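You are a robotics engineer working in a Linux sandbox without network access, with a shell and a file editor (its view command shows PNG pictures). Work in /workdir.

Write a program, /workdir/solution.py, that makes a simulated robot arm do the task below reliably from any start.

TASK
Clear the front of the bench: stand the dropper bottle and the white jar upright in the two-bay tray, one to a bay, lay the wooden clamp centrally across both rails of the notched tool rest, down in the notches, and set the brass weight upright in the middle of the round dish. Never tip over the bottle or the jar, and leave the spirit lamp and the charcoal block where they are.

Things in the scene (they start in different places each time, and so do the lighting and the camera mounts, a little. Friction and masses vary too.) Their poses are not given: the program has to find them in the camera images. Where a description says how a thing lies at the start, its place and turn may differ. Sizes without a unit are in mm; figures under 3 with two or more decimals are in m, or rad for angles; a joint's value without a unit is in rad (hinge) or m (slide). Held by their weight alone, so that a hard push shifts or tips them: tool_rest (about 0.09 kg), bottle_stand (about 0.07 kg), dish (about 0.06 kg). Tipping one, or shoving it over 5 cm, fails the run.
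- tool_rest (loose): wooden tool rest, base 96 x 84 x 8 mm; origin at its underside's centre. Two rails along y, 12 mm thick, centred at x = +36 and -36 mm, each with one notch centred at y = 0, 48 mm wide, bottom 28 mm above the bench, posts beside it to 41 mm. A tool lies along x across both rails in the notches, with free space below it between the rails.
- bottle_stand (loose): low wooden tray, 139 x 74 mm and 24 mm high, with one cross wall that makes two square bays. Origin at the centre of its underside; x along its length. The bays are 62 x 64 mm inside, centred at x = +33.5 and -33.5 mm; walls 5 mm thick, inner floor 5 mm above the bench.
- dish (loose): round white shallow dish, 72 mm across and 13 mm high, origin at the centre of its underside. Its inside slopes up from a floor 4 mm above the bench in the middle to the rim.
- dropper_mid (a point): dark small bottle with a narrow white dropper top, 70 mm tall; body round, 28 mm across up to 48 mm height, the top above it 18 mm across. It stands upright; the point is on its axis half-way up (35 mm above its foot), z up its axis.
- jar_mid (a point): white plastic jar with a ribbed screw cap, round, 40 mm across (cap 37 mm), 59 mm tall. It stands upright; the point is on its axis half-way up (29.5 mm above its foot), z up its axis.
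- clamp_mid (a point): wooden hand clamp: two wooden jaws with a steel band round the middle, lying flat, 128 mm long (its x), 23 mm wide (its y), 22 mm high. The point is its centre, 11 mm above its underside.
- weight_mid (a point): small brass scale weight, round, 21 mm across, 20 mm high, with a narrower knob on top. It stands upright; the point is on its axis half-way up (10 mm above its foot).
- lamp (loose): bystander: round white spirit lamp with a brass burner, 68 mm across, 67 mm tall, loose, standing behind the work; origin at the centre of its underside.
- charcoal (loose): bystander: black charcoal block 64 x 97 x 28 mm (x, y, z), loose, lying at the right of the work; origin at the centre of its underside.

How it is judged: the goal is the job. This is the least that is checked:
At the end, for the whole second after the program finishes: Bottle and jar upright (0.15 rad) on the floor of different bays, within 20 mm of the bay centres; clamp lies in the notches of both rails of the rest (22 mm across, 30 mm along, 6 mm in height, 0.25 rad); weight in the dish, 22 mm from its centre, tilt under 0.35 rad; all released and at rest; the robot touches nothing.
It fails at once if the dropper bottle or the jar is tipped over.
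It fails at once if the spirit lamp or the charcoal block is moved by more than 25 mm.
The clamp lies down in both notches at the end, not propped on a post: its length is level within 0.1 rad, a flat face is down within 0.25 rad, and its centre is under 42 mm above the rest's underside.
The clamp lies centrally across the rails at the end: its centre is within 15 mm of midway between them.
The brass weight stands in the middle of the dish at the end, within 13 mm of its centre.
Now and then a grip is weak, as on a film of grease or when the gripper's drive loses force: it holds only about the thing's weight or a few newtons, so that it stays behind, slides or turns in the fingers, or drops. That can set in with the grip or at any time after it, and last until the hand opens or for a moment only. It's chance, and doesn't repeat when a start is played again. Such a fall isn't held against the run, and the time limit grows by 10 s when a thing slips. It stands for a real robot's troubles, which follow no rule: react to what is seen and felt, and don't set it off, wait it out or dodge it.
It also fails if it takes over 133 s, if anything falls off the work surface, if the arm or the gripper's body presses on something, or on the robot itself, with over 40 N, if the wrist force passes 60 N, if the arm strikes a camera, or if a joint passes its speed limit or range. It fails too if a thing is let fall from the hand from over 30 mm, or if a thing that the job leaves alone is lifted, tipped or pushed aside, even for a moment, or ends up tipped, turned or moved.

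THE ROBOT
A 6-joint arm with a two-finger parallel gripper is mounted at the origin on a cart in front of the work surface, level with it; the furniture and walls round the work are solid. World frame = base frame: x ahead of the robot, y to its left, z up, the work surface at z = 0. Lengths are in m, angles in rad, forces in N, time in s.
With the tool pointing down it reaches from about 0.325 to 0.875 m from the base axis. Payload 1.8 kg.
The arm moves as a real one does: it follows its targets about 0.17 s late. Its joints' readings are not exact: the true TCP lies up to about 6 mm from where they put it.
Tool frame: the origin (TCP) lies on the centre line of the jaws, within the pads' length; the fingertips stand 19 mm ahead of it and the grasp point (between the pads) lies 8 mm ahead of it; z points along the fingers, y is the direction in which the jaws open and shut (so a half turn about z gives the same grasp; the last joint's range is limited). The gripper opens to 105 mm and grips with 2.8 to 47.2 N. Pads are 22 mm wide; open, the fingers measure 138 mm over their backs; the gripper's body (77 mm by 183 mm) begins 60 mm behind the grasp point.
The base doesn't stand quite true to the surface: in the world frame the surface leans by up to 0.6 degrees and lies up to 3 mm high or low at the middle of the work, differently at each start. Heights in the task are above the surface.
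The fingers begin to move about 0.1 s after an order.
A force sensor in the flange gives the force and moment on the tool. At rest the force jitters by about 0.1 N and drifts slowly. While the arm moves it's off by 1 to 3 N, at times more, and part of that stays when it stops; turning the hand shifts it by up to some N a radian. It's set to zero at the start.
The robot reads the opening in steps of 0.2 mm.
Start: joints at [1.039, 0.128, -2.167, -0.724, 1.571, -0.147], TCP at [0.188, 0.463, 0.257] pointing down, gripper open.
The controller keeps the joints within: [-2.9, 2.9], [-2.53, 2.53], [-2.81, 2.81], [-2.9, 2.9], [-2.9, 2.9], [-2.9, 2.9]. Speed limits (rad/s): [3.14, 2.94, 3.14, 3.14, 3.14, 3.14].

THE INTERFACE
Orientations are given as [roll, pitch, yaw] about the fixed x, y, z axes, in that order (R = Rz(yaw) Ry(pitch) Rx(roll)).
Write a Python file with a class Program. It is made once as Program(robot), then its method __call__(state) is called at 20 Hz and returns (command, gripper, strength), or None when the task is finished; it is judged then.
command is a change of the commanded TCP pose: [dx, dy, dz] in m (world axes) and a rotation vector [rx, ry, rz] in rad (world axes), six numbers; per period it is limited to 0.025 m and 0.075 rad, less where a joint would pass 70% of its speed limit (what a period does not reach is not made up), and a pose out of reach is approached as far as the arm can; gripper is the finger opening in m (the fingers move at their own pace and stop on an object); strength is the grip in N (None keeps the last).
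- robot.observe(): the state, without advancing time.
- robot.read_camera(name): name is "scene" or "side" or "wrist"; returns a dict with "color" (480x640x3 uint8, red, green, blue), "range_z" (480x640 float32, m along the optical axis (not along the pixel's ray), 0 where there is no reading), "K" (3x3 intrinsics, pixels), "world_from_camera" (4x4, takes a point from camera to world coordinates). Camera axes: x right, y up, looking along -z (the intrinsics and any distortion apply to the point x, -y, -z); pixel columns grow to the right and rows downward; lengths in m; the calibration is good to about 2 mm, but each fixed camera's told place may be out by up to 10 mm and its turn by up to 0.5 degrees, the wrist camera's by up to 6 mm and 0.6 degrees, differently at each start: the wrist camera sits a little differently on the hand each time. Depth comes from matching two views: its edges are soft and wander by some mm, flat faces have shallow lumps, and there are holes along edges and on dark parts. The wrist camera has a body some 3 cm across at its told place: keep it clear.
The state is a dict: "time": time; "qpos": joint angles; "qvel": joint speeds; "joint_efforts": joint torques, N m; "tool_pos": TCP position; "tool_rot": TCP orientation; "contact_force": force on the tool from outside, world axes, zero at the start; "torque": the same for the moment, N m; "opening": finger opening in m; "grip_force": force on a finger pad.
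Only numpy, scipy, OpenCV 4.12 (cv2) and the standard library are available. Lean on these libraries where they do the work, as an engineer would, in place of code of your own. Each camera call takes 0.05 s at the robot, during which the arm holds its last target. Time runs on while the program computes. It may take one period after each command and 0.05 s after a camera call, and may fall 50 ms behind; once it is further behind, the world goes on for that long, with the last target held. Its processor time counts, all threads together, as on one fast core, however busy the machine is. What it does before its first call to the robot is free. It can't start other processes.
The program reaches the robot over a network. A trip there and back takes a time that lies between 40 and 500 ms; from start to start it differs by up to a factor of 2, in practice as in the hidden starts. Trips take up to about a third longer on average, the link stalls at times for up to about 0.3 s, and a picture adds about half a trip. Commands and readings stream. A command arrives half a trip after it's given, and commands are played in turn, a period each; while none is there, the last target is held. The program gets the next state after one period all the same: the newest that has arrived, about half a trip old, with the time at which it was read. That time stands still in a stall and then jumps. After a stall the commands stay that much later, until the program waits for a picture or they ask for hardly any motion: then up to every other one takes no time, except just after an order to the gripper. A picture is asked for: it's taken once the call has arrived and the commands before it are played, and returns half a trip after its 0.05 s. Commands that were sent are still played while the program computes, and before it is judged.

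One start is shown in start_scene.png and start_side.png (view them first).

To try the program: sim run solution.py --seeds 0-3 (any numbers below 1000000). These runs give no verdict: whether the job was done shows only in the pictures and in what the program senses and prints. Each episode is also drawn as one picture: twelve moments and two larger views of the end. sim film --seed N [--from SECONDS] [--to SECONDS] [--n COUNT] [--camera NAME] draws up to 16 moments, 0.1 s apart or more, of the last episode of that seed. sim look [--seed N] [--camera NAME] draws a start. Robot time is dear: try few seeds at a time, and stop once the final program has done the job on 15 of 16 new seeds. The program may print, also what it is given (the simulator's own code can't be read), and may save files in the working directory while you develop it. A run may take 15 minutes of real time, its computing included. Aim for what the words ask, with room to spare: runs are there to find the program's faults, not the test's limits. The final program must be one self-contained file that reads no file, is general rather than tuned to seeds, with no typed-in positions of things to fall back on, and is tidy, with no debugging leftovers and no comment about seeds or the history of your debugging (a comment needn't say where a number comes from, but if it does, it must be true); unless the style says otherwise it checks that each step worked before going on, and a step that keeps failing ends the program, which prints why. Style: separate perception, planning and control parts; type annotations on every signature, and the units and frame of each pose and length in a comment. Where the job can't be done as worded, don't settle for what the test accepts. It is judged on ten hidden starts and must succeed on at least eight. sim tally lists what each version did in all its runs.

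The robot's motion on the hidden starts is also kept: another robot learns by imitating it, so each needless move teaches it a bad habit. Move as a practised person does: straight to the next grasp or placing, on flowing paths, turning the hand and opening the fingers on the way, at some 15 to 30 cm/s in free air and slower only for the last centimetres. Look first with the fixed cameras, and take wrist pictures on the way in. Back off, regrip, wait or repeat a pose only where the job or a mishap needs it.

View /workdir/start_scene.png

View /workdir/start_side.png

```bash
cd /workdir; ls -la; sim --help; sim run --help; sim look --help; sim film --help; nproc; python3 -V; python3 -c "import matplotlib, PIL; print('ok')"
```

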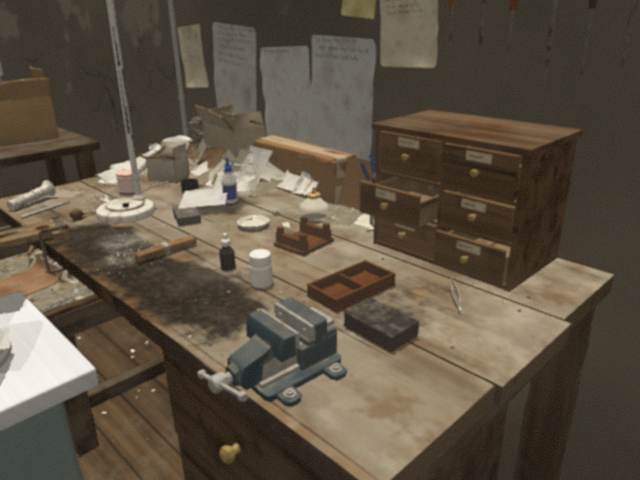

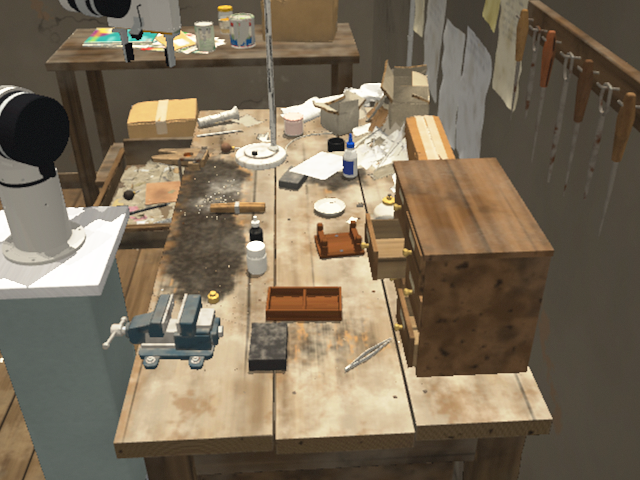

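```text
total 932
drwxr-xr-x  3 agent agent   4096 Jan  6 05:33 .
drwxr-xr-x 23 root  root    4096 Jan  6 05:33 ..
drwxr-xr-x  2 agent agent   4096 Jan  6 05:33 pics
-rw-r--r--  1 agent agent 497959 Jan  1  1970 start_scene.png
-rw-r--r--  1 agent agent 438293 Jan  1  1970 start_side.png
usage: sim [-h] {run,look,film,tally} ...

positional arguments:
  {run,look,film,tally}

options:
  -h, --help            show this help message and exit
usage: sim run [-h] [--seeds SEEDS] [--film] program

positional arguments:
  program

options:
  -h, --help     show this help message and exit
  --seeds SEEDS
  --film
usage: sim look [-h] [--seed SEED] [--camera CAMERA]

options:
  -h, --help       show this help message and exit
  --seed SEED
  --camera CAMERA
usage: sim film [-h] [--seed SEED] [--from START] [--to STOP] [--n N]
                [--camera CAMERA]

options:
  -h, --help       show this help message and exit
  --seed SEED
  --from START
  --to STOP
  --n N
  --camera CAMERA
4
Python 3.13.15
Traceback (most recent call last):
  File "<string>", line 1, in <module>
    import matplotlib, PIL; print('ok')
    ^^^^^^^^^^^^^^^^^^^^^^
ModuleNotFoundError: No module named 'matplotlib'
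```

```bash
cd /workdir; mkdir -p data; cat > cap.py <<'E'
import numpy as np, pickle, time, os
class Program:
    def __init__(s, robot):
        s.r=robot
        d={}
        d['state']=robot.observe()
        for n in ('scene','side','wrist'):
            d[n]=robot.read_camera(n)
            print(n, robot.observe()['time'])
        k=len(os.listdir('/workdir/data'))
        pickle.dump(d,open(f'/workdir/data/c{time.time():.3f}.pkl','wb'))
        np.set_printoptions(precision=4,suppress=True)
        print(d['state'])
        for n in ('scene','side','wrist'):
            print(d[n]['K'],d[n]['world_from_camera'], d[n].keys())
    def __call__(s,state): return None
E
time sim run cap.py --seeds 0-1; ls data pics; sim tally
```

```text
seed 0: ran (1.97 s)
  peaks (forces smoothed over 0.04 s; joint_speed as a share of its limit): {'wrist_N': 0.01, 'joint_speed': 0.0}
  printed:
    scene 0.175
    side 0.3917
    wrist 0.625
    {'time': 0.0, 'qpos': array([ 1.0393,  0.1288, -2.1679, -0.7237,  1.5708, -0.1467]), 'qvel': array([ 0.0017, -0.0012, -0.0033, -0.0015, -0.0028, -0.0004]), 'joint_efforts': array([  0.0146, -16.5604,  19.2543,  -3.337 ,  -0.0156,   0.0198]), 'tool_pos': array([0.1874, 0.463 , 0.2566]), 'tool_rot': array([-3.1413,  0.0021,  1.186 ]), 'contact_force': array([0., 0., 0.]), 'torque': array([-0.0001, -0.001 ,  0.0006]), 'grip_force': 0.0, 'opening': 0.105324}
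    [[538.3802   0.     314.7969]
     [  0.     538.3802 240.7069]
     [  0.       0.       1.    ]] [[ 0.7261  0.2774 -0.6291 -0.0586]
     [-0.6865  0.2428 -0.6854 -0.8414]
     [-0.0374  0.9296  0.3668  0.4225]
     [ 0.      0.      0.      1.    ]] dict_keys(['color', 'range_z', 'K', 'world_from_camera'])
    [[671.2572   0.     320.9859]
     [  0.     671.2572 239.9169]
     [  0.       0.       1.    ]] [[ 0.9987  0.0441 -0.0266  0.5336]
     [-0.0461  0.5319 -0.8456 -1.2585]
     [-0.0232  0.8457  0.5332  0.7545]
     [ 0.      0.      0.      1.    ]] dict_keys(['color', 'range_z', 'K', 'world_from_camera'])
    [[419.363    0.     321.2338]
     [  0.     419.363  233.4616]
     [  0.       0.       1.    ]] [[ 0.927   0.3583  0.1111  0.2244]
     [-0.3752  0.886   0.2725  0.534 ]
     [-0.0008 -0.2943  0.9557  0.3922]
     [ 0.      0.      0.      1.    ]] dict_keys(['color', 'range_z', 'K', 'world_from_camera'])
seed 1: ran (2.36 s)
  peaks (forces smoothed over 0.04 s; joint_speed as a share of its limit): {'wrist_N': 0.01, 'joint_speed': 0.0}
  printed:
    scene 0.2417
    side 0.6167
    wrist 0.9583
    {'time': 0.0, 'qpos': array([ 1.0393,  0.1288, -2.1679, -0.7238,  1.5708, -0.1467]), 'qvel': array([-0.0008,  0.0005, -0.0026,  0.0003,  0.0041,  0.0031]), 'joint_efforts': array([ -0.0978, -16.4281,  19.399 ,  -3.3376,   0.0355,   0.046 ]), 'tool_pos': array([0.1874, 0.463 , 0.2566]), 'tool_rot': array([-3.1413,  0.0021,  1.186 ]), 'contact_force': array([0., 0., 0.]), 'torque': array([0.0113, 0.0075, 0.0043]), 'grip_force': 0.0, 'opening': 0.105324}
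    [[538.3802   0.     314.7969]
     [  0.     538.3802 240.7069]
     [  0.       0.       1.    ]] [[ 0.7291  0.2641 -0.6314 -0.0372]
     [-0.6843  0.2681 -0.6781 -0.8193]
     [-0.0098  0.9265  0.3762  0.4278]
     [ 0.      0.      0.      1.    ]] dict_keys(['color', 'range_z', 'K', 'world_from_camera'])
    [[671.2572   0.     320.9859]
     [  0.     671.2572 239.9169]
     [  0.       0.       1.    ]] [[ 0.9994  0.0317 -0.0118  0.5576]
     [-0.0277  0.5665 -0.8236 -1.2493]
     [-0.0194  0.8235  0.567   0.7824]
     [ 0.      0.      0.      1.    ]] dict_keys(['color', 'range_z', 'K', 'world_from_camera'])
    [[419.363    0.     321.2338]
     [  0.     419.363  233.4616]
     [  0.       0.       1.    ]] [[ 0.927   0.3583  0.1111  0.2244]
     [-0.3752  0.886   0.2725  0.534 ]
     [-0.0008 -0.2943  0.9557  0.3922]
     [ 0.      0.      0.      1.    ]] dict_keys(['color', 'range_z', 'K', 'world_from_camera'])
2 run
data:
c1799213605.932.pkl
c1799213606.080.pkl

pics:
version 1, cap.py: 2 runs, on seeds 0-1; peak wrist force 0 N, highest fall 0 mm, largest shift of a thing to be left alone 0 mm
The program as it stands hasn't run.

real	0m7.095s
user	0m0.022s
sys	0m0.012s
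```

```bash
cd /workdir; sim run cap.py --seeds 2-11 | grep -E "seed|scene|side|wrist " ; i=0; for f in $(ls data/c*.pkl); do mv $f data/s$i.pkl; i=$((i+1)); done
cat > viz.py <<'E'
import numpy as np, cv2, pickle
def cloud(c):
    z=c['range_z'];K=c['K'];T=c['world_from_camera']
    v,u=np.mgrid[:480,:640]
    p=np.stack([(u-K[0,2])/K[0,0]*z,-(v-K[1,2])/K[1,1]*z,-z],-1)
    return p@T[:3,:3].T+T[:3,3], z>0
def top(c,x0=0.2,x1=1.0,y0=-0.6,y1=0.6,res=0.002):
    P,ok=cloud(c);P=P[ok];C=c['color'][ok]
    m=(P[:,0]>x0)&(P[:,0]<x1)&(P[:,1]>y0)&(P[:,1]<y1)&(P[:,2]<0.3)&(P[:,2]>-0.03)
    P=P[m];C=C[m];o=np.argsort(P[:,2]);P=P[o];C=C[o]
    H=int(round((x1-x0)/res));W=int(round((y1-y0)/res))
    r=((x1-P[:,0])/res).astype(int).clip(0,H-1);q=((y1-P[:,1])/res).astype(int).clip(0,W-1)
    im=np.zeros((H,W,3),np.uint8);im[r,q]=C[:,::-1]
    h=np.zeros((H,W,3),np.uint8);h[r,q]=cv2.applyColorMap(((P[:,2]+0.01)/0.09*255).clip(0,255).astype(np.uint8)[:,None],cv2.COLORMAP_TURBO)[:,0]
    return im,h
def load(i): return pickle.load(open(f'/workdir/data/s{i}.pkl','rb'))
E
python3 -c "
from viz import *
d=load(0)
a=np.hstack(top(d['scene']));b=np.hstack(top(d['side']))
cv2.imwrite('t.png',cv2.resize(np.vstack([a,b]),None,fx=1.5,fy=1.5,interpolation=cv2.INTER_NEAREST))
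ims=[load(i)['side']['color'][100:420,80:480,::-1] for i in range(12)]
cv2.imwrite('t2.png',np.vstack([np.hstack(ims[i*4:i*4+4]) for i in range(3)]))
ims=[load(i)['scene']['color'][130:420,80:480,::-1] for i in range(12)]
cv2.imwrite('t3.png',np.vstack([np.hstack(ims[i*4:i*4+4]) for i in range(3)]))
cv2.imwrite('t4.png',d['wrist']['color'][...,::-1])
"
```

View /workdir/t.png

View /workdir/t2.png

View /workdir/t3.png

View /workdir/t4.png

```text
seed 2: ran (2.02 s)
    scene 0.1667
    side 0.4167
    wrist 0.6583
seed 3: ran (2.03 s)
    scene 0.1833
    side 0.425
    wrist 0.6667
seed 4: ran (2.36 s)
    scene 0.25
    side 0.6
    wrist 0.9583
seed 5: ran (2.16 s)
    scene 0.1917
    side 0.5
    wrist 0.7667
seed 6: ran (2.18 s)
    scene 0.2083
    side 0.5083
    wrist 0.8
seed 7: ran (2.05 s)
    scene 0.1917
    side 0.4333
    wrist 0.6917
seed 8: ran (2.38 s)
    scene 0.2417
    side 0.6
    wrist 0.9917
seed 9: ran (2.24 s)
    scene 0.2167
    side 0.5083
    wrist 0.8667
seed 10: ran (2.56 s)
    scene 0.275
    side 0.6417
    wrist 1.1583
seed 11: ran (2.23 s)
    scene 0.225
    side 0.525
    wrist 0.85
```

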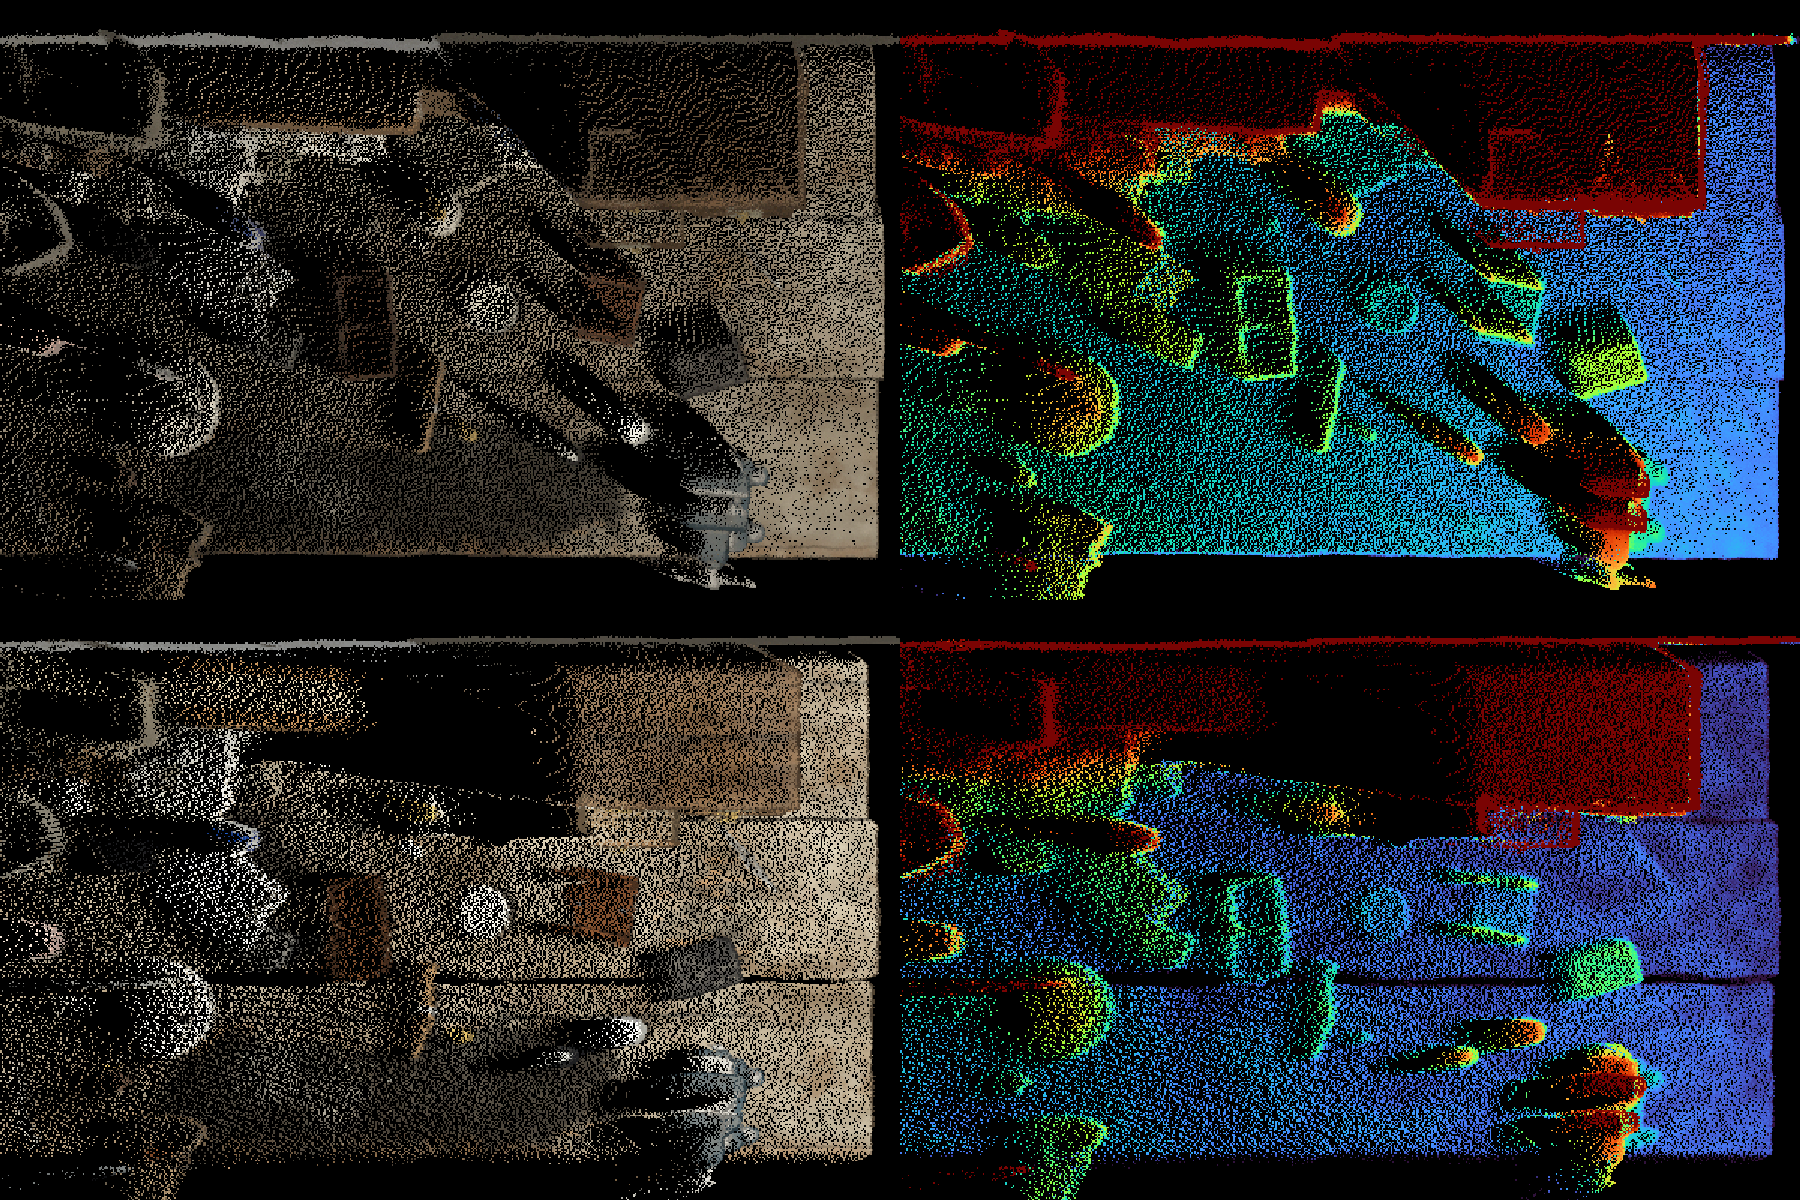

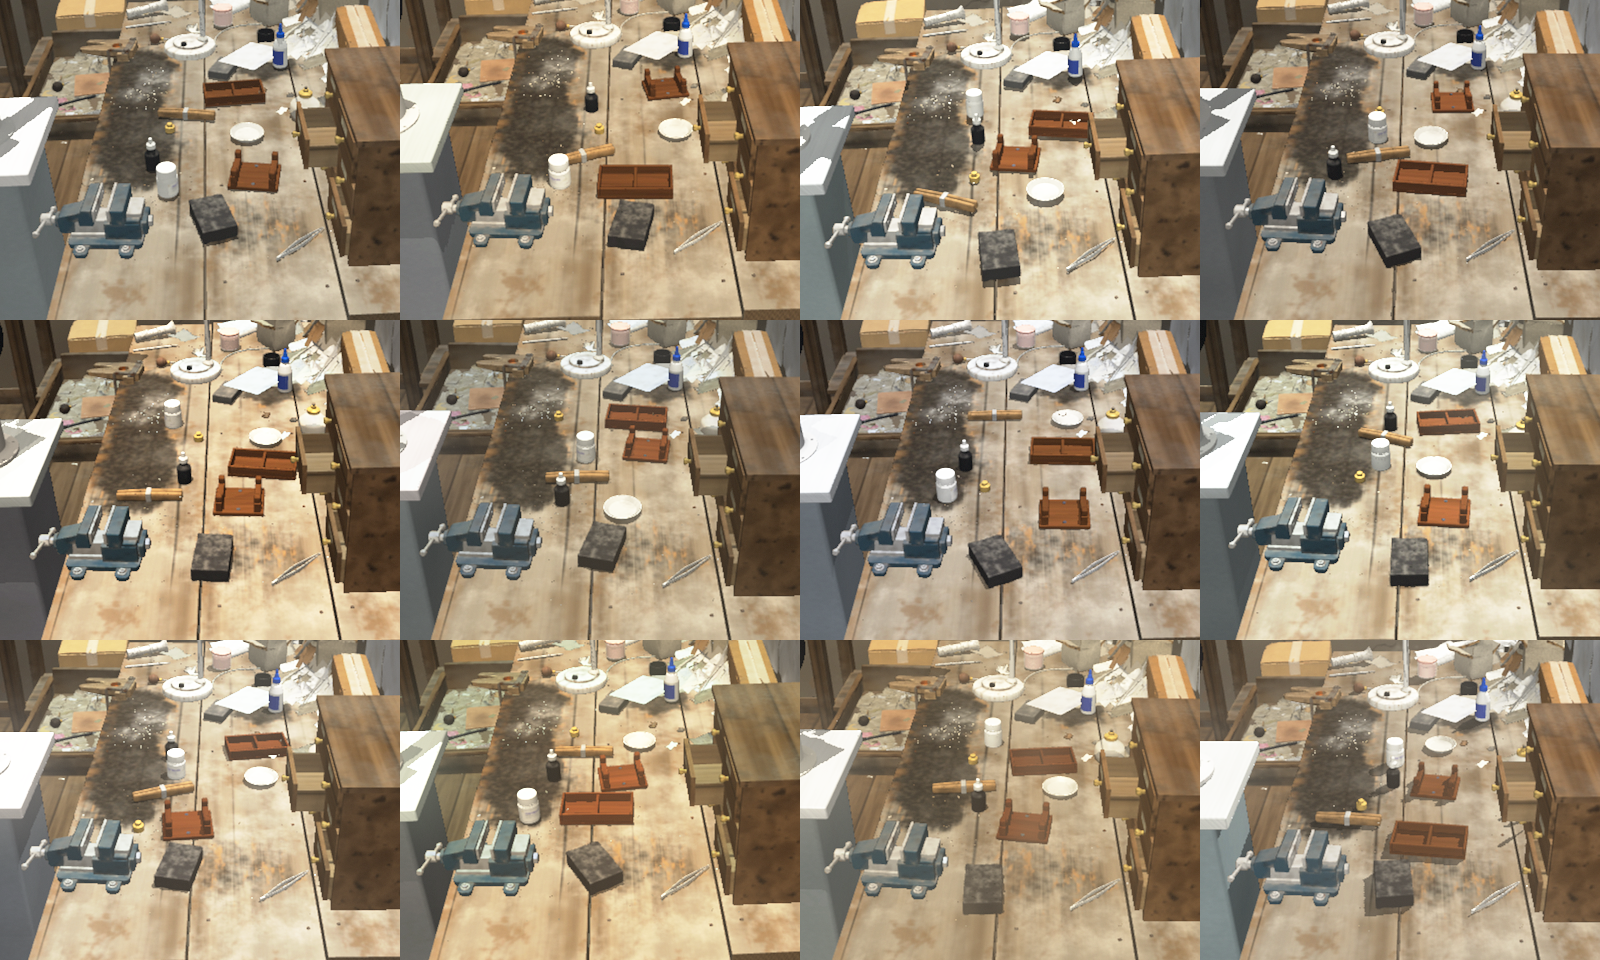

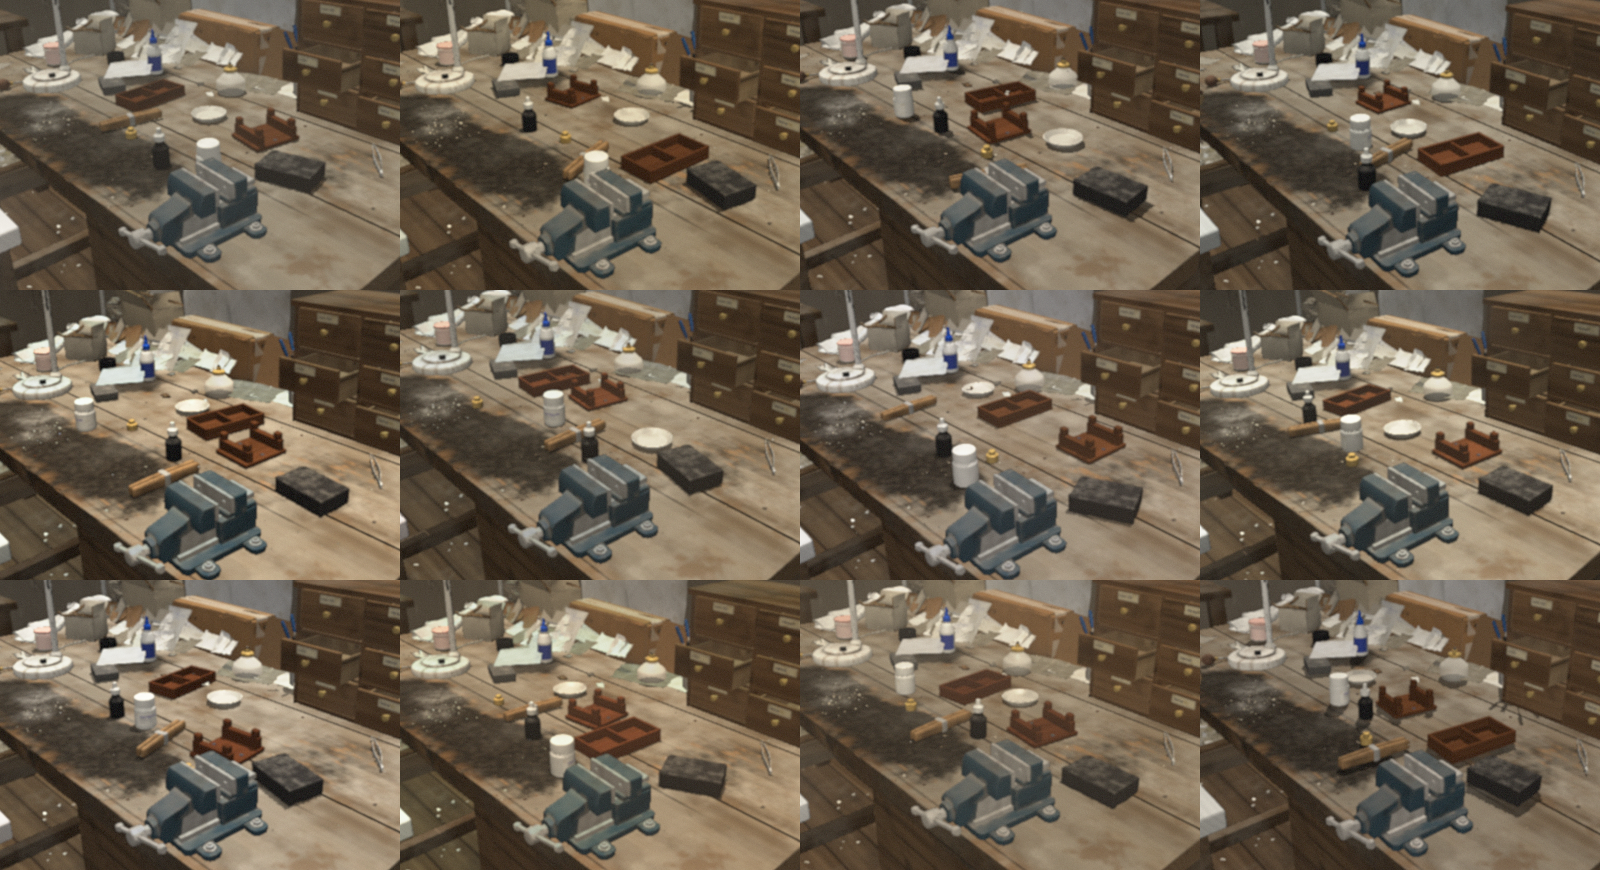

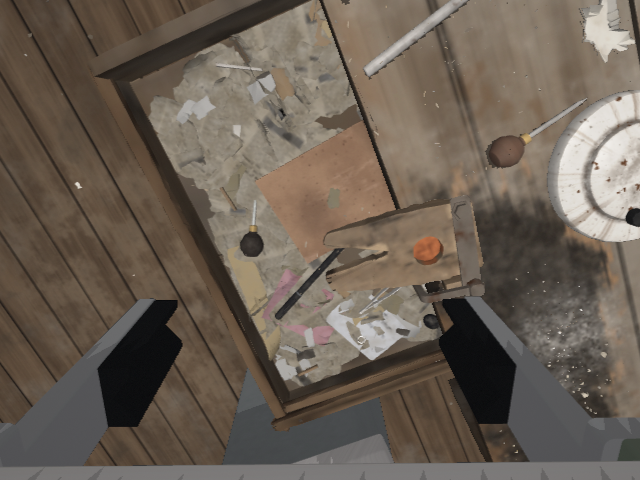

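```bash
cd /workdir; python3 -c "
from viz import *
np.set_printoptions(precision=3,suppress=True,linewidth=250)
for s in (0,3):
  d=load(s)
  P=np.vstack([cloud(d[n])[0][cloud(d[n])[1]] for n in ('scene','side')])
  xs=np.arange(0.2,0.86,0.02);ys=np.arange(0.5,-0.52,-0.025)
  print('    ',' '.join('%3d'%(y*100) for y in ys))
  for x in xs[::-1]:
    Q=P[(P[:,0]>=x)&(P[:,0]<x+0.02)&(P[:,2]<0.9)]
    row=[]
    for y in ys:
        q=Q[(Q[:,1]>=y)&(Q[:,1]<y+0.025),2]
        row.append('%3d'%max(np.percentile(q,98)*1000,-9) if len(q)>3 else '  .')
    print('%.2f'%x,' '.join(row))
d=load(0);z=d['wrist']['range_z']
cv2.imwrite('t.png',cv2.applyColorMap((z/0.6*255).clip(0,255).astype(np.uint8),cv2.COLORMAP_TURBO))
print(z[300:430:10,90:190:10])
"
```

View /workdir/t.png

```text
      50  47  44  42  39  37  34  32  29  27  24  22  19  17  14  12   9   7   4   2   0  -2  -5  -7 -10 -12 -15 -17 -20 -22 -25 -27 -30 -32 -35 -37 -40 -42 -45 -47 -50
0.84   .   .   . 183 194 191 132 135 135 133 133 133 135 135 134 132 134 133 133 129  63 126 128 190   . 244 237 252 252 254 253 254 255 253 252 251 252 253 253 245 244
0.82 182 165 168 182 192 191 121 131 131 129 130 129 130 132 133 131 131 131 131 129  22  51 128 147 155 227 250 254 253 253 254 253 255 255 252 251 251 253 253 244   6
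0.80 200 198 190 178 182 165 101 100 112 114 119  70  70  75  71 108  74  66  48  45  22  19  28 140 153   . 248 255 256 254 253 254 255 256 253 252 251 253 252 246   5
0.78 180 178 197 196 194  87  81  80  74  80  88  51  55  58  55  66  60  58  44  29  19  20  18  52 135 229 249 255 258 256 253 254 255 256 254 252 251 252 252 246   5
0.76  74  79  78  72  85  97  82  62  63  65  66  43  45  16  47  41  39   .  58  44  29  20  19  19  17 103 247 254 258 258 255 254 255 256 256 253 252 252 253 246   3
0.74  50  49  51  59  62  90  86  71  51  50  42  35  39  15  16  16  19  35  37  60  55  60  77  83  12  12 239 254 257 258 256 254 255 256 256 254 252 251 252 244   4
0.72  88  40  40  45  52  53  60  32  56  51  22  19  16  15  17  22  32  40  55  73  74  50  11 102 110 126 229 247 254 255 256 254 252 253 254 253 252 250 250 248   5
0.70 107  35  42  37  42  43  49  54 105 107  66  21  16  15  14  19  25  38  52  63  72  53  59   9  12  19  53 130 146 183 210 242 241 137 213 223 226 232 231 220   4
0.68 108  35  41  54  48  62  66  36  89 108 103  38  19  16  15  15  21  20  26  43  53  48  36  10  12  15 114 145 151 153 152 151 149 140   8   9   8   7   7   5   3
0.66  90  31  40  40  40  37  33  37  67  85  82  38  23  25  23  22  21  14  13  14  11   9   9  14  20  13  89  90 153 153 153 152 151 150   8   8   9   8   7   5   4
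0.64  95  20  36  42  42  36  33  36  38  40  41  42  23  26  31  28  28  24  13  13  12  12  12  11  12  13  14  41  43  32  34  11   9   9   9   8   8   9   7   5   5
0.62  25  19  18  30  27  31  34  35  38  39  40  42  42  16  34  33  32  33  12  13  14  16  18  19  14  18  26  37  49  38  43  32  10   9   9   9   7   9  10   6   6
0.60  18  17  19  19  19  22  32  35  36  38  41  42  41  25  32  33  29  32  10  12  15  19  21  20  19  23  25  18  25  23  40  40  10   9   8   9   7   6   7   5   7
0.58  19  17  16  18  19  19  21  35  37  37  40  42  31  26  31  32  29  33  13  10  14  20  20  17  19  14  38  34  29  25  21  20  10  13  14  12   7   7   7   5   7
0.56 374  66  19  18  18  19  19  24  36  39  39  40  33  26  32  32  30  34  30  11  11  19  21  17  19  13  28  46  47  39  31  16  15  21  24  23   7   7   8   7   7
0.54  78 309 381 122  27  25  18  19  31  37  40  38  37  34  32  32  27  33  33  14  12  11  16  18  11  11  22  40  39  38  46  20  26  29  34  34  32   6   8   8   8
0.52  59  56 159 361 468 453  35  28  21  32  37  38  37  29  33  34  27  31  31  25  22  11  11  11  11  12  14  12  11  11  15  16  32  36  36  37  36   7   6   7   7
0.50  25  30  19  22 431 484 489  40  33  16  22  32  35  25  34  37  35  34  33  28  30  12  11  11  11  11  20  20  16  11   9  15  32  36  36  37  37   7   7   8   7
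0.48 211 319 220 277 371 276 324  47  39  17  15  17  18  18  21  36  35  33  23  30  31  15  18  12  13  12  20  32  24  22  11  12  30  35  36  36  36   8   7   7   7
0.46  53  60 105  42  47  52  54  49  41  18  18  17  17  19  19  16  15  18  24  31  30  15  26  25  14  14  13  28  45  38  31  18  23  35  34  10   9   9   8   8   7
0.44  31  31  34  38  48  51  55  56  39  16  16  18  18  18  19  18  16  21  25  33  33  16  13  31  38  18  13  14  30  56  62  56  26  21  14   9   9   9  10   8   8
0.42  22  27  28  38  48  51  50  45  37  18  17  16  17  18  17  16  16  22  29  34  31  30  26  19  41  54  30  20  38  61  68  66  46   6  16  18   9   9  10   9   8
0.40  23  22  25  32  44  45  44  40  33  19  19  18  16  16  17  16  15  21  31  35  18  24  29  15  17  51  68  48  40  53  68  65  60  57  59  57  33   9   8   9   9
0.38  25  25  30  29  31  39  37  25  16  16  18  18  18  16  15  17  16  15  22  30  15  15  15  15  24  45  58  68  43  12   4  58  72  79  76  68  68  20   8   8  10
0.36  22  24  25  40  35  21  20  21  19  18  16  18  19  18  17  16  15  15  15  16  15  16  15  14  16  28  28  18  12  23  24  30  69  86  89  89  85  23   8   9  10
0.34  20  23  27  39  39  22  22  21  20  20  19  18  17  18  19  17  15  15  15  15  15  14  14  12  13  13  13  12  12  17  24  -9  68  88  90  89  90  18   9   9   8
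0.32  22  21  29  38  38  32  25  22  22  21  19  18  18  18  17  17  16  15  15  15  15  15  14  13  12  12  13  11  11  13  13  16  52  82  85  86  86   8   9   9   8
0.30  23  21  12  37  43  44  46  50  47  22  22  19  17  18  17  17  17  16  14  13  13  14  16  16  14  13  15  15  14  13  18  30  73  89  90  90  89  18   9   9   9
0.28  24 370 423 407  38  41  45  49  50  21  21  21  21  16  15  17  18  16  14  14  14  13  14  15  14  13  14  16  14  22  26  17  68  84  87  87  87  25   9   9  10
0.26  25 187 366 410 416 405  44  47  22  20  19  20  20  19  16  16  16  16  15  14  15  14  14  14  15  14  13  15  14  16  22  13  35  52  65  62  25  19  11  10   9
0.24  18 303 310 327 391 370  42  46   4   7   7   3   6   1  -9  -4   7  10  11   2  -2  -3   3   7   8  10  10  12   9  10  11  10  30  46  59  57  11   7   9   8   7
0.22 294 309 323 389 391  43  42  22  -9  -9  -9   .  -9  -9  -9  -9   .   .   .   .   .   .   .   .   .   .   .   .   .   .   .   .  30  35  51  50  55  58   .   .   .
0.20   8 321 332 389 388  42  42  -9  -9  -9  -9   .   .  -9  -9   .   .   .   .   .   .   .   .   .   .   .   .   .  -9  -9  -9   1   9  28  48  49  56  59   .   .   .
      50  47  44  42  39  37  34  32  29  27  24  22  19  17  14  12   9   7   4   2   0  -2  -5  -7 -10 -12 -15 -17 -20 -22 -25 -27 -30 -32 -35 -37 -40 -42 -45 -47 -50
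0.84   .   .   . 176 173 163 119 119 120 121 118 117 116 117 120 120 120 121 116  57  72 120 138   .   .   . 243 244 243 242 243 244 244 243 245 244 244 244 244 240  -2
0.82 154 149 155 177 173 165 116 118 119 118 117 114 115 115 116 118 119 118 115   7   8  77 187 138   .   . 242 244 244 243 243 244 244 244 244 244 243 244 244 241  -4
0.80 168 165 165 160 159  96  85  92 100 102 103  56 105 105  96  89 100 111 100  13   5   5  13 218 140   . 240 244 244 243 243 243 244 244 244 244 243 244 244 240  -3
0.78 178 174 173 167 118  60  67  63  63  70  79  39  43  43  51  63  44  54  56  24   8   4  13 128 108 218 239 244 245 244 243 242 243 244 245 244 244 242 243 240  -3
0.76  66  63  56 168  74  67  49  46  48  49  38  28  25  -6  -4  13  11  87 112  87  98  94   5   6  35 215 241 243 245 244 243 242 241 242 245 245 244 242 242 240  -4
0.74  27  33  37  46  60  59  65  44  40  37  25  19   7  -5  -5  -3   1  22  56  60  49  79 153 142 141 229 241 243 243 245 243 242 241 242 243 245 244 244 241 240  -4
0.72  48  16  24  30  37  53  35  56  33  25  -4  -1   0  -2  -2  -3  -2   3  29  53  39  31  -5  -2  -1  59 238 243 242 242 242 240 240 240 239 242 244 243 240 239  -3
0.70  75  10  12  16  23  34  39   .  76  75  66  -2   5   5   0   0   1  -1   7  28  21  -4  -3  -6  -1   0  93 240 239 239 240 166 236 225 235 225 225 225 220  -3  -3
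0.68  67   7  20  19  15   9  16  37  73  89  69  -5  -3  13  15   7  -4   0   1  -2   2   7  11  31  38  58 109 137 139 140 138 138 136 122  -4  -2  -1  -5  -4  -2  -2
0.66  69  15  22  23  22   9  14  17  32  79  60  -5  -5   1  20  26  16  14  15   2  -3  -3  -3  -4  -5  -3   0 138 140 142 140 140 140 110  -3  -3   0  -1  -4  -4  -2
0.64  73   1  17  23  22  12  14  18  19  20  20  17  -3  -2   3  29  25  21  26  16  -5  -4  -4  -3  -3  -5   0   8  11  10 114  -6  -4  -3  -3  -3  -1   0  -4  -5  -3
0.62  -5  -3  -2  16  22  12  16  18  20  21  21  22   1  -1   0   4   7   2   2  -2  -6  -5  -4  -4  -2  -3   0  13  16  17  18  11  -4  -3  -3  -4  -3  -1   0  -6  -6
0.60  -7  -3  -1  -1   0  13  16  18  20  21  22  23   1   3   1   8   8  14   1  -4  -7  -4  -1   0  -4  -3   1  13  16   6  18  18  -3  -3  -3  -4  -4  -3  -5  -5  -6
0.58   9  -6  -2  -2  -1   0  14  16  19  21  21  21  -3   3  12  22  20  22  26   8  -6  -1   1   1   1  -4   3  12  14   5  16  17  -5  -3  -4  -4  -4  -3  -6  -5  -5
0.56  38  -5  -5  -2  -1  -3   2  10  19  20  22  15   3  -3   0  27  26  19  26  -3  -5   1   2   0   0  -6   2  14  16  11  15  14  -4  -6  -6  -2   0   2  -6  -6  -6
0.54 229 139  -2   0   0  -3  -6  -1  16  21  20  16  13  -4  -5  -6  -5  -3   0  -2  -5   2   4   0   1  -6   0  15  15  12  17  12  -3  -3   0   4   8  13  10  -6  -5
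0.52  58  55  14   3   8  11   9   7   2  16  20  16  14  -3  -4  -7  -8   0  -8   6  -2  -5   5   3   2   4   8  14  15   5  15   6  -4   0   8  14  21  22  20  -6  -5
0.50   0   2 347 399 457 195  29  11  -4  -5  12  14  10  -4  -3  -5  -8  -5   4  -9   3  10  -5  -4   4  10   9  15  16  10  14  -7  -7   0  18  21  21  21  20  -7  -4
0.48 281 223 345 349 442 461  29  17  10  -7  -6  -5  -5  -5  -3  -3  -6  -7  -7  -6  -9   2  27  -4   0  11  11   9  16  14  14  -6  -5  -4  20  21  21  20  20   5  -5
0.46   0   4   9  17  21  26  25  19  12  -4  -7  -5  -4  -4  -3  -3  -6  -4   1   0   2   0  45  47  44  11  12   0  -5  -2  -2   0  -2  -4  11  22  21  20  19  -6  -5
0.44   0   3  11  19  24  26  29  27  11  -4  -4  -4  -6  -5  -3  -3  -5  -7   0   8  10  23  50  52  49  12  14   6  -2   8   1   3   3   8   0  21  20  -6  -5  -5  -7
0.42  -7  -2   3  15  23  26  27  23   9  -4  -3  -2  -2  -4  -4  -3  -3  -7  -8   0   1  -4  36  51  48  14  12   7  -2  10  -7  -9  -8  26  22  -4  -4  -5  -5  -4  -6
0.40  -7  -5  -3  11  19  23  21  16  -5  -6  -5  -2   0  -1  -3  -4  -5  -6  -8  -7  -6  -4  -4  -6  -8   4  28  13   0   1  -8  -9   0  36  41  33  18  -5  -7  -6  -6
0.38  -5  -4  -1   2  10  13  12  -4  -5  -4  -4  -4  -2  -1  -3  -6  -7  -7  -8  -7  -5  -4  -5  -7  -7  -6   2  42  44  29   3   0  57  52  59  56  47   0  -5  -6  -6
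0.36  -4   2   8   8   4  -6  -5  -6  -6  -4  -3  -4  -4  -3  -3  -7  -8  -8  -8  -7  -7  -5  -4  -6  -1   6  11  40  49  36  14  14  60  71  71  71  68   8  -4  -5  -5
0.34  -7  -4   7  11  -7  -7  -6  -6  -6  -5  -4  -5  -5  -5  -5  -6  -8  -8  -8  -9  -8  -8  -8  -7  -8  -6  -7  -6   6   0  17  -9  48  72  73  73  72   3  -6  -6  -6
0.32  -6  -2   4   6   4   6   7   2  -6  -6  -5  -5  -6  -6  -6  -5  -5  -6  -6  -6  -7  -7  -7  -8  -7  -7  -7  -7  -8  -4  13  46  61  69  69  67  67  -7  -6  -6  -6
0.30  -8  -3   2  12  16  17  17  14  12  -7  -7  -7  -7  -7  -6  -4  -5  -6  -6  -6  -6  -6  -6  -6  -7  -7  -6  -8  -8  -4   7  34  62  72  72  73  73   0  -8  -6  -6
0.28  -8 324 343 350 352  16  21  23   0  -7  -7  -7  -8  -9  -8  -8  -7  -7  -7  -7  -8  -8  -6  -6  -6  -9  -9  -7  -6  -6  -7   5  16  68  69  69  69   3  -7  -8  -7
0.26 297 311 384 403 391  12  17  19  -9  -7  -7  -6  -8  -8  -9  -9  -8  -8  -8  -8  -7  -8  -8  -7  -6  -7  -9  -8  -6  -7  -8  -5  15  40  46  45   3  -5  -8  -8  -8
0.24 311 313 355 401 400  10  16  17  -9  -9  -9  -9  -9  -9  -9  -9  -9  -9  -9  -9  -9  -9  -9  -9  -9  -9  -9  -9  -9  -9  -9  -9   1  33  41  40  -9  -9  -9  -9  -9
0.22 116 317 318 399 398   9  10  -9  -9  -9  -9  -9  -9  -9  -9  -9   .   .   .   .   .   .   .   .   .   .   .   .   .   .   .   .  12  19  31  28  39  28  -9  -9   .
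0.20  -9  -9  -1 353 345   8   8  -9  -9  -9 452  -9  -9  -9  -9   .   .  -9   .   .   .   .   .   .   .   .   .   .   .   .   .  -9  -9  -9  30  14  39   .   .   .   .
[[1.352 1.355 1.358 1.357 1.358 0.171 0.165 0.213 0.    1.362]
 [1.365 1.366 1.367 1.365 0.    0.156 0.157 0.158 0.    1.365]
 [1.379 1.377 1.378 0.    0.148 0.149 0.15  0.149 0.    1.382]
 [1.389 1.389 0.157 0.143 0.144 0.143 0.143 0.154 0.187 1.392]
 [1.402 0.    0.136 0.136 0.136 0.137 0.139 0.161 0.165 0.   ]
 [0.    0.129 0.13  0.132 0.131 0.131 0.15  0.157 0.159 0.   ]
 [0.125 0.125 0.    0.125 0.126 0.138 0.147 0.151 0.157 1.426]
 [0.121 0.123 0.122 0.122 0.    0.141 0.146 0.149 0.    1.44 ]
 [0.119 0.123 0.124 0.125 0.135 0.    0.142 0.148 1.449 1.448]
 [0.118 0.124 0.124 0.129 0.133 0.136 0.14  1.012 1.466 1.463]
 [0.118 0.125 0.125 0.126 0.13  0.133 0.138 1.476 1.473 1.48 ]
 [0.118 0.124 0.128 0.126 0.128 0.132 0.    1.489 1.486 1.489]
 [0.118 0.124 0.127 0.127 0.129 0.    1.501 1.495 1.497 1.504]]
```

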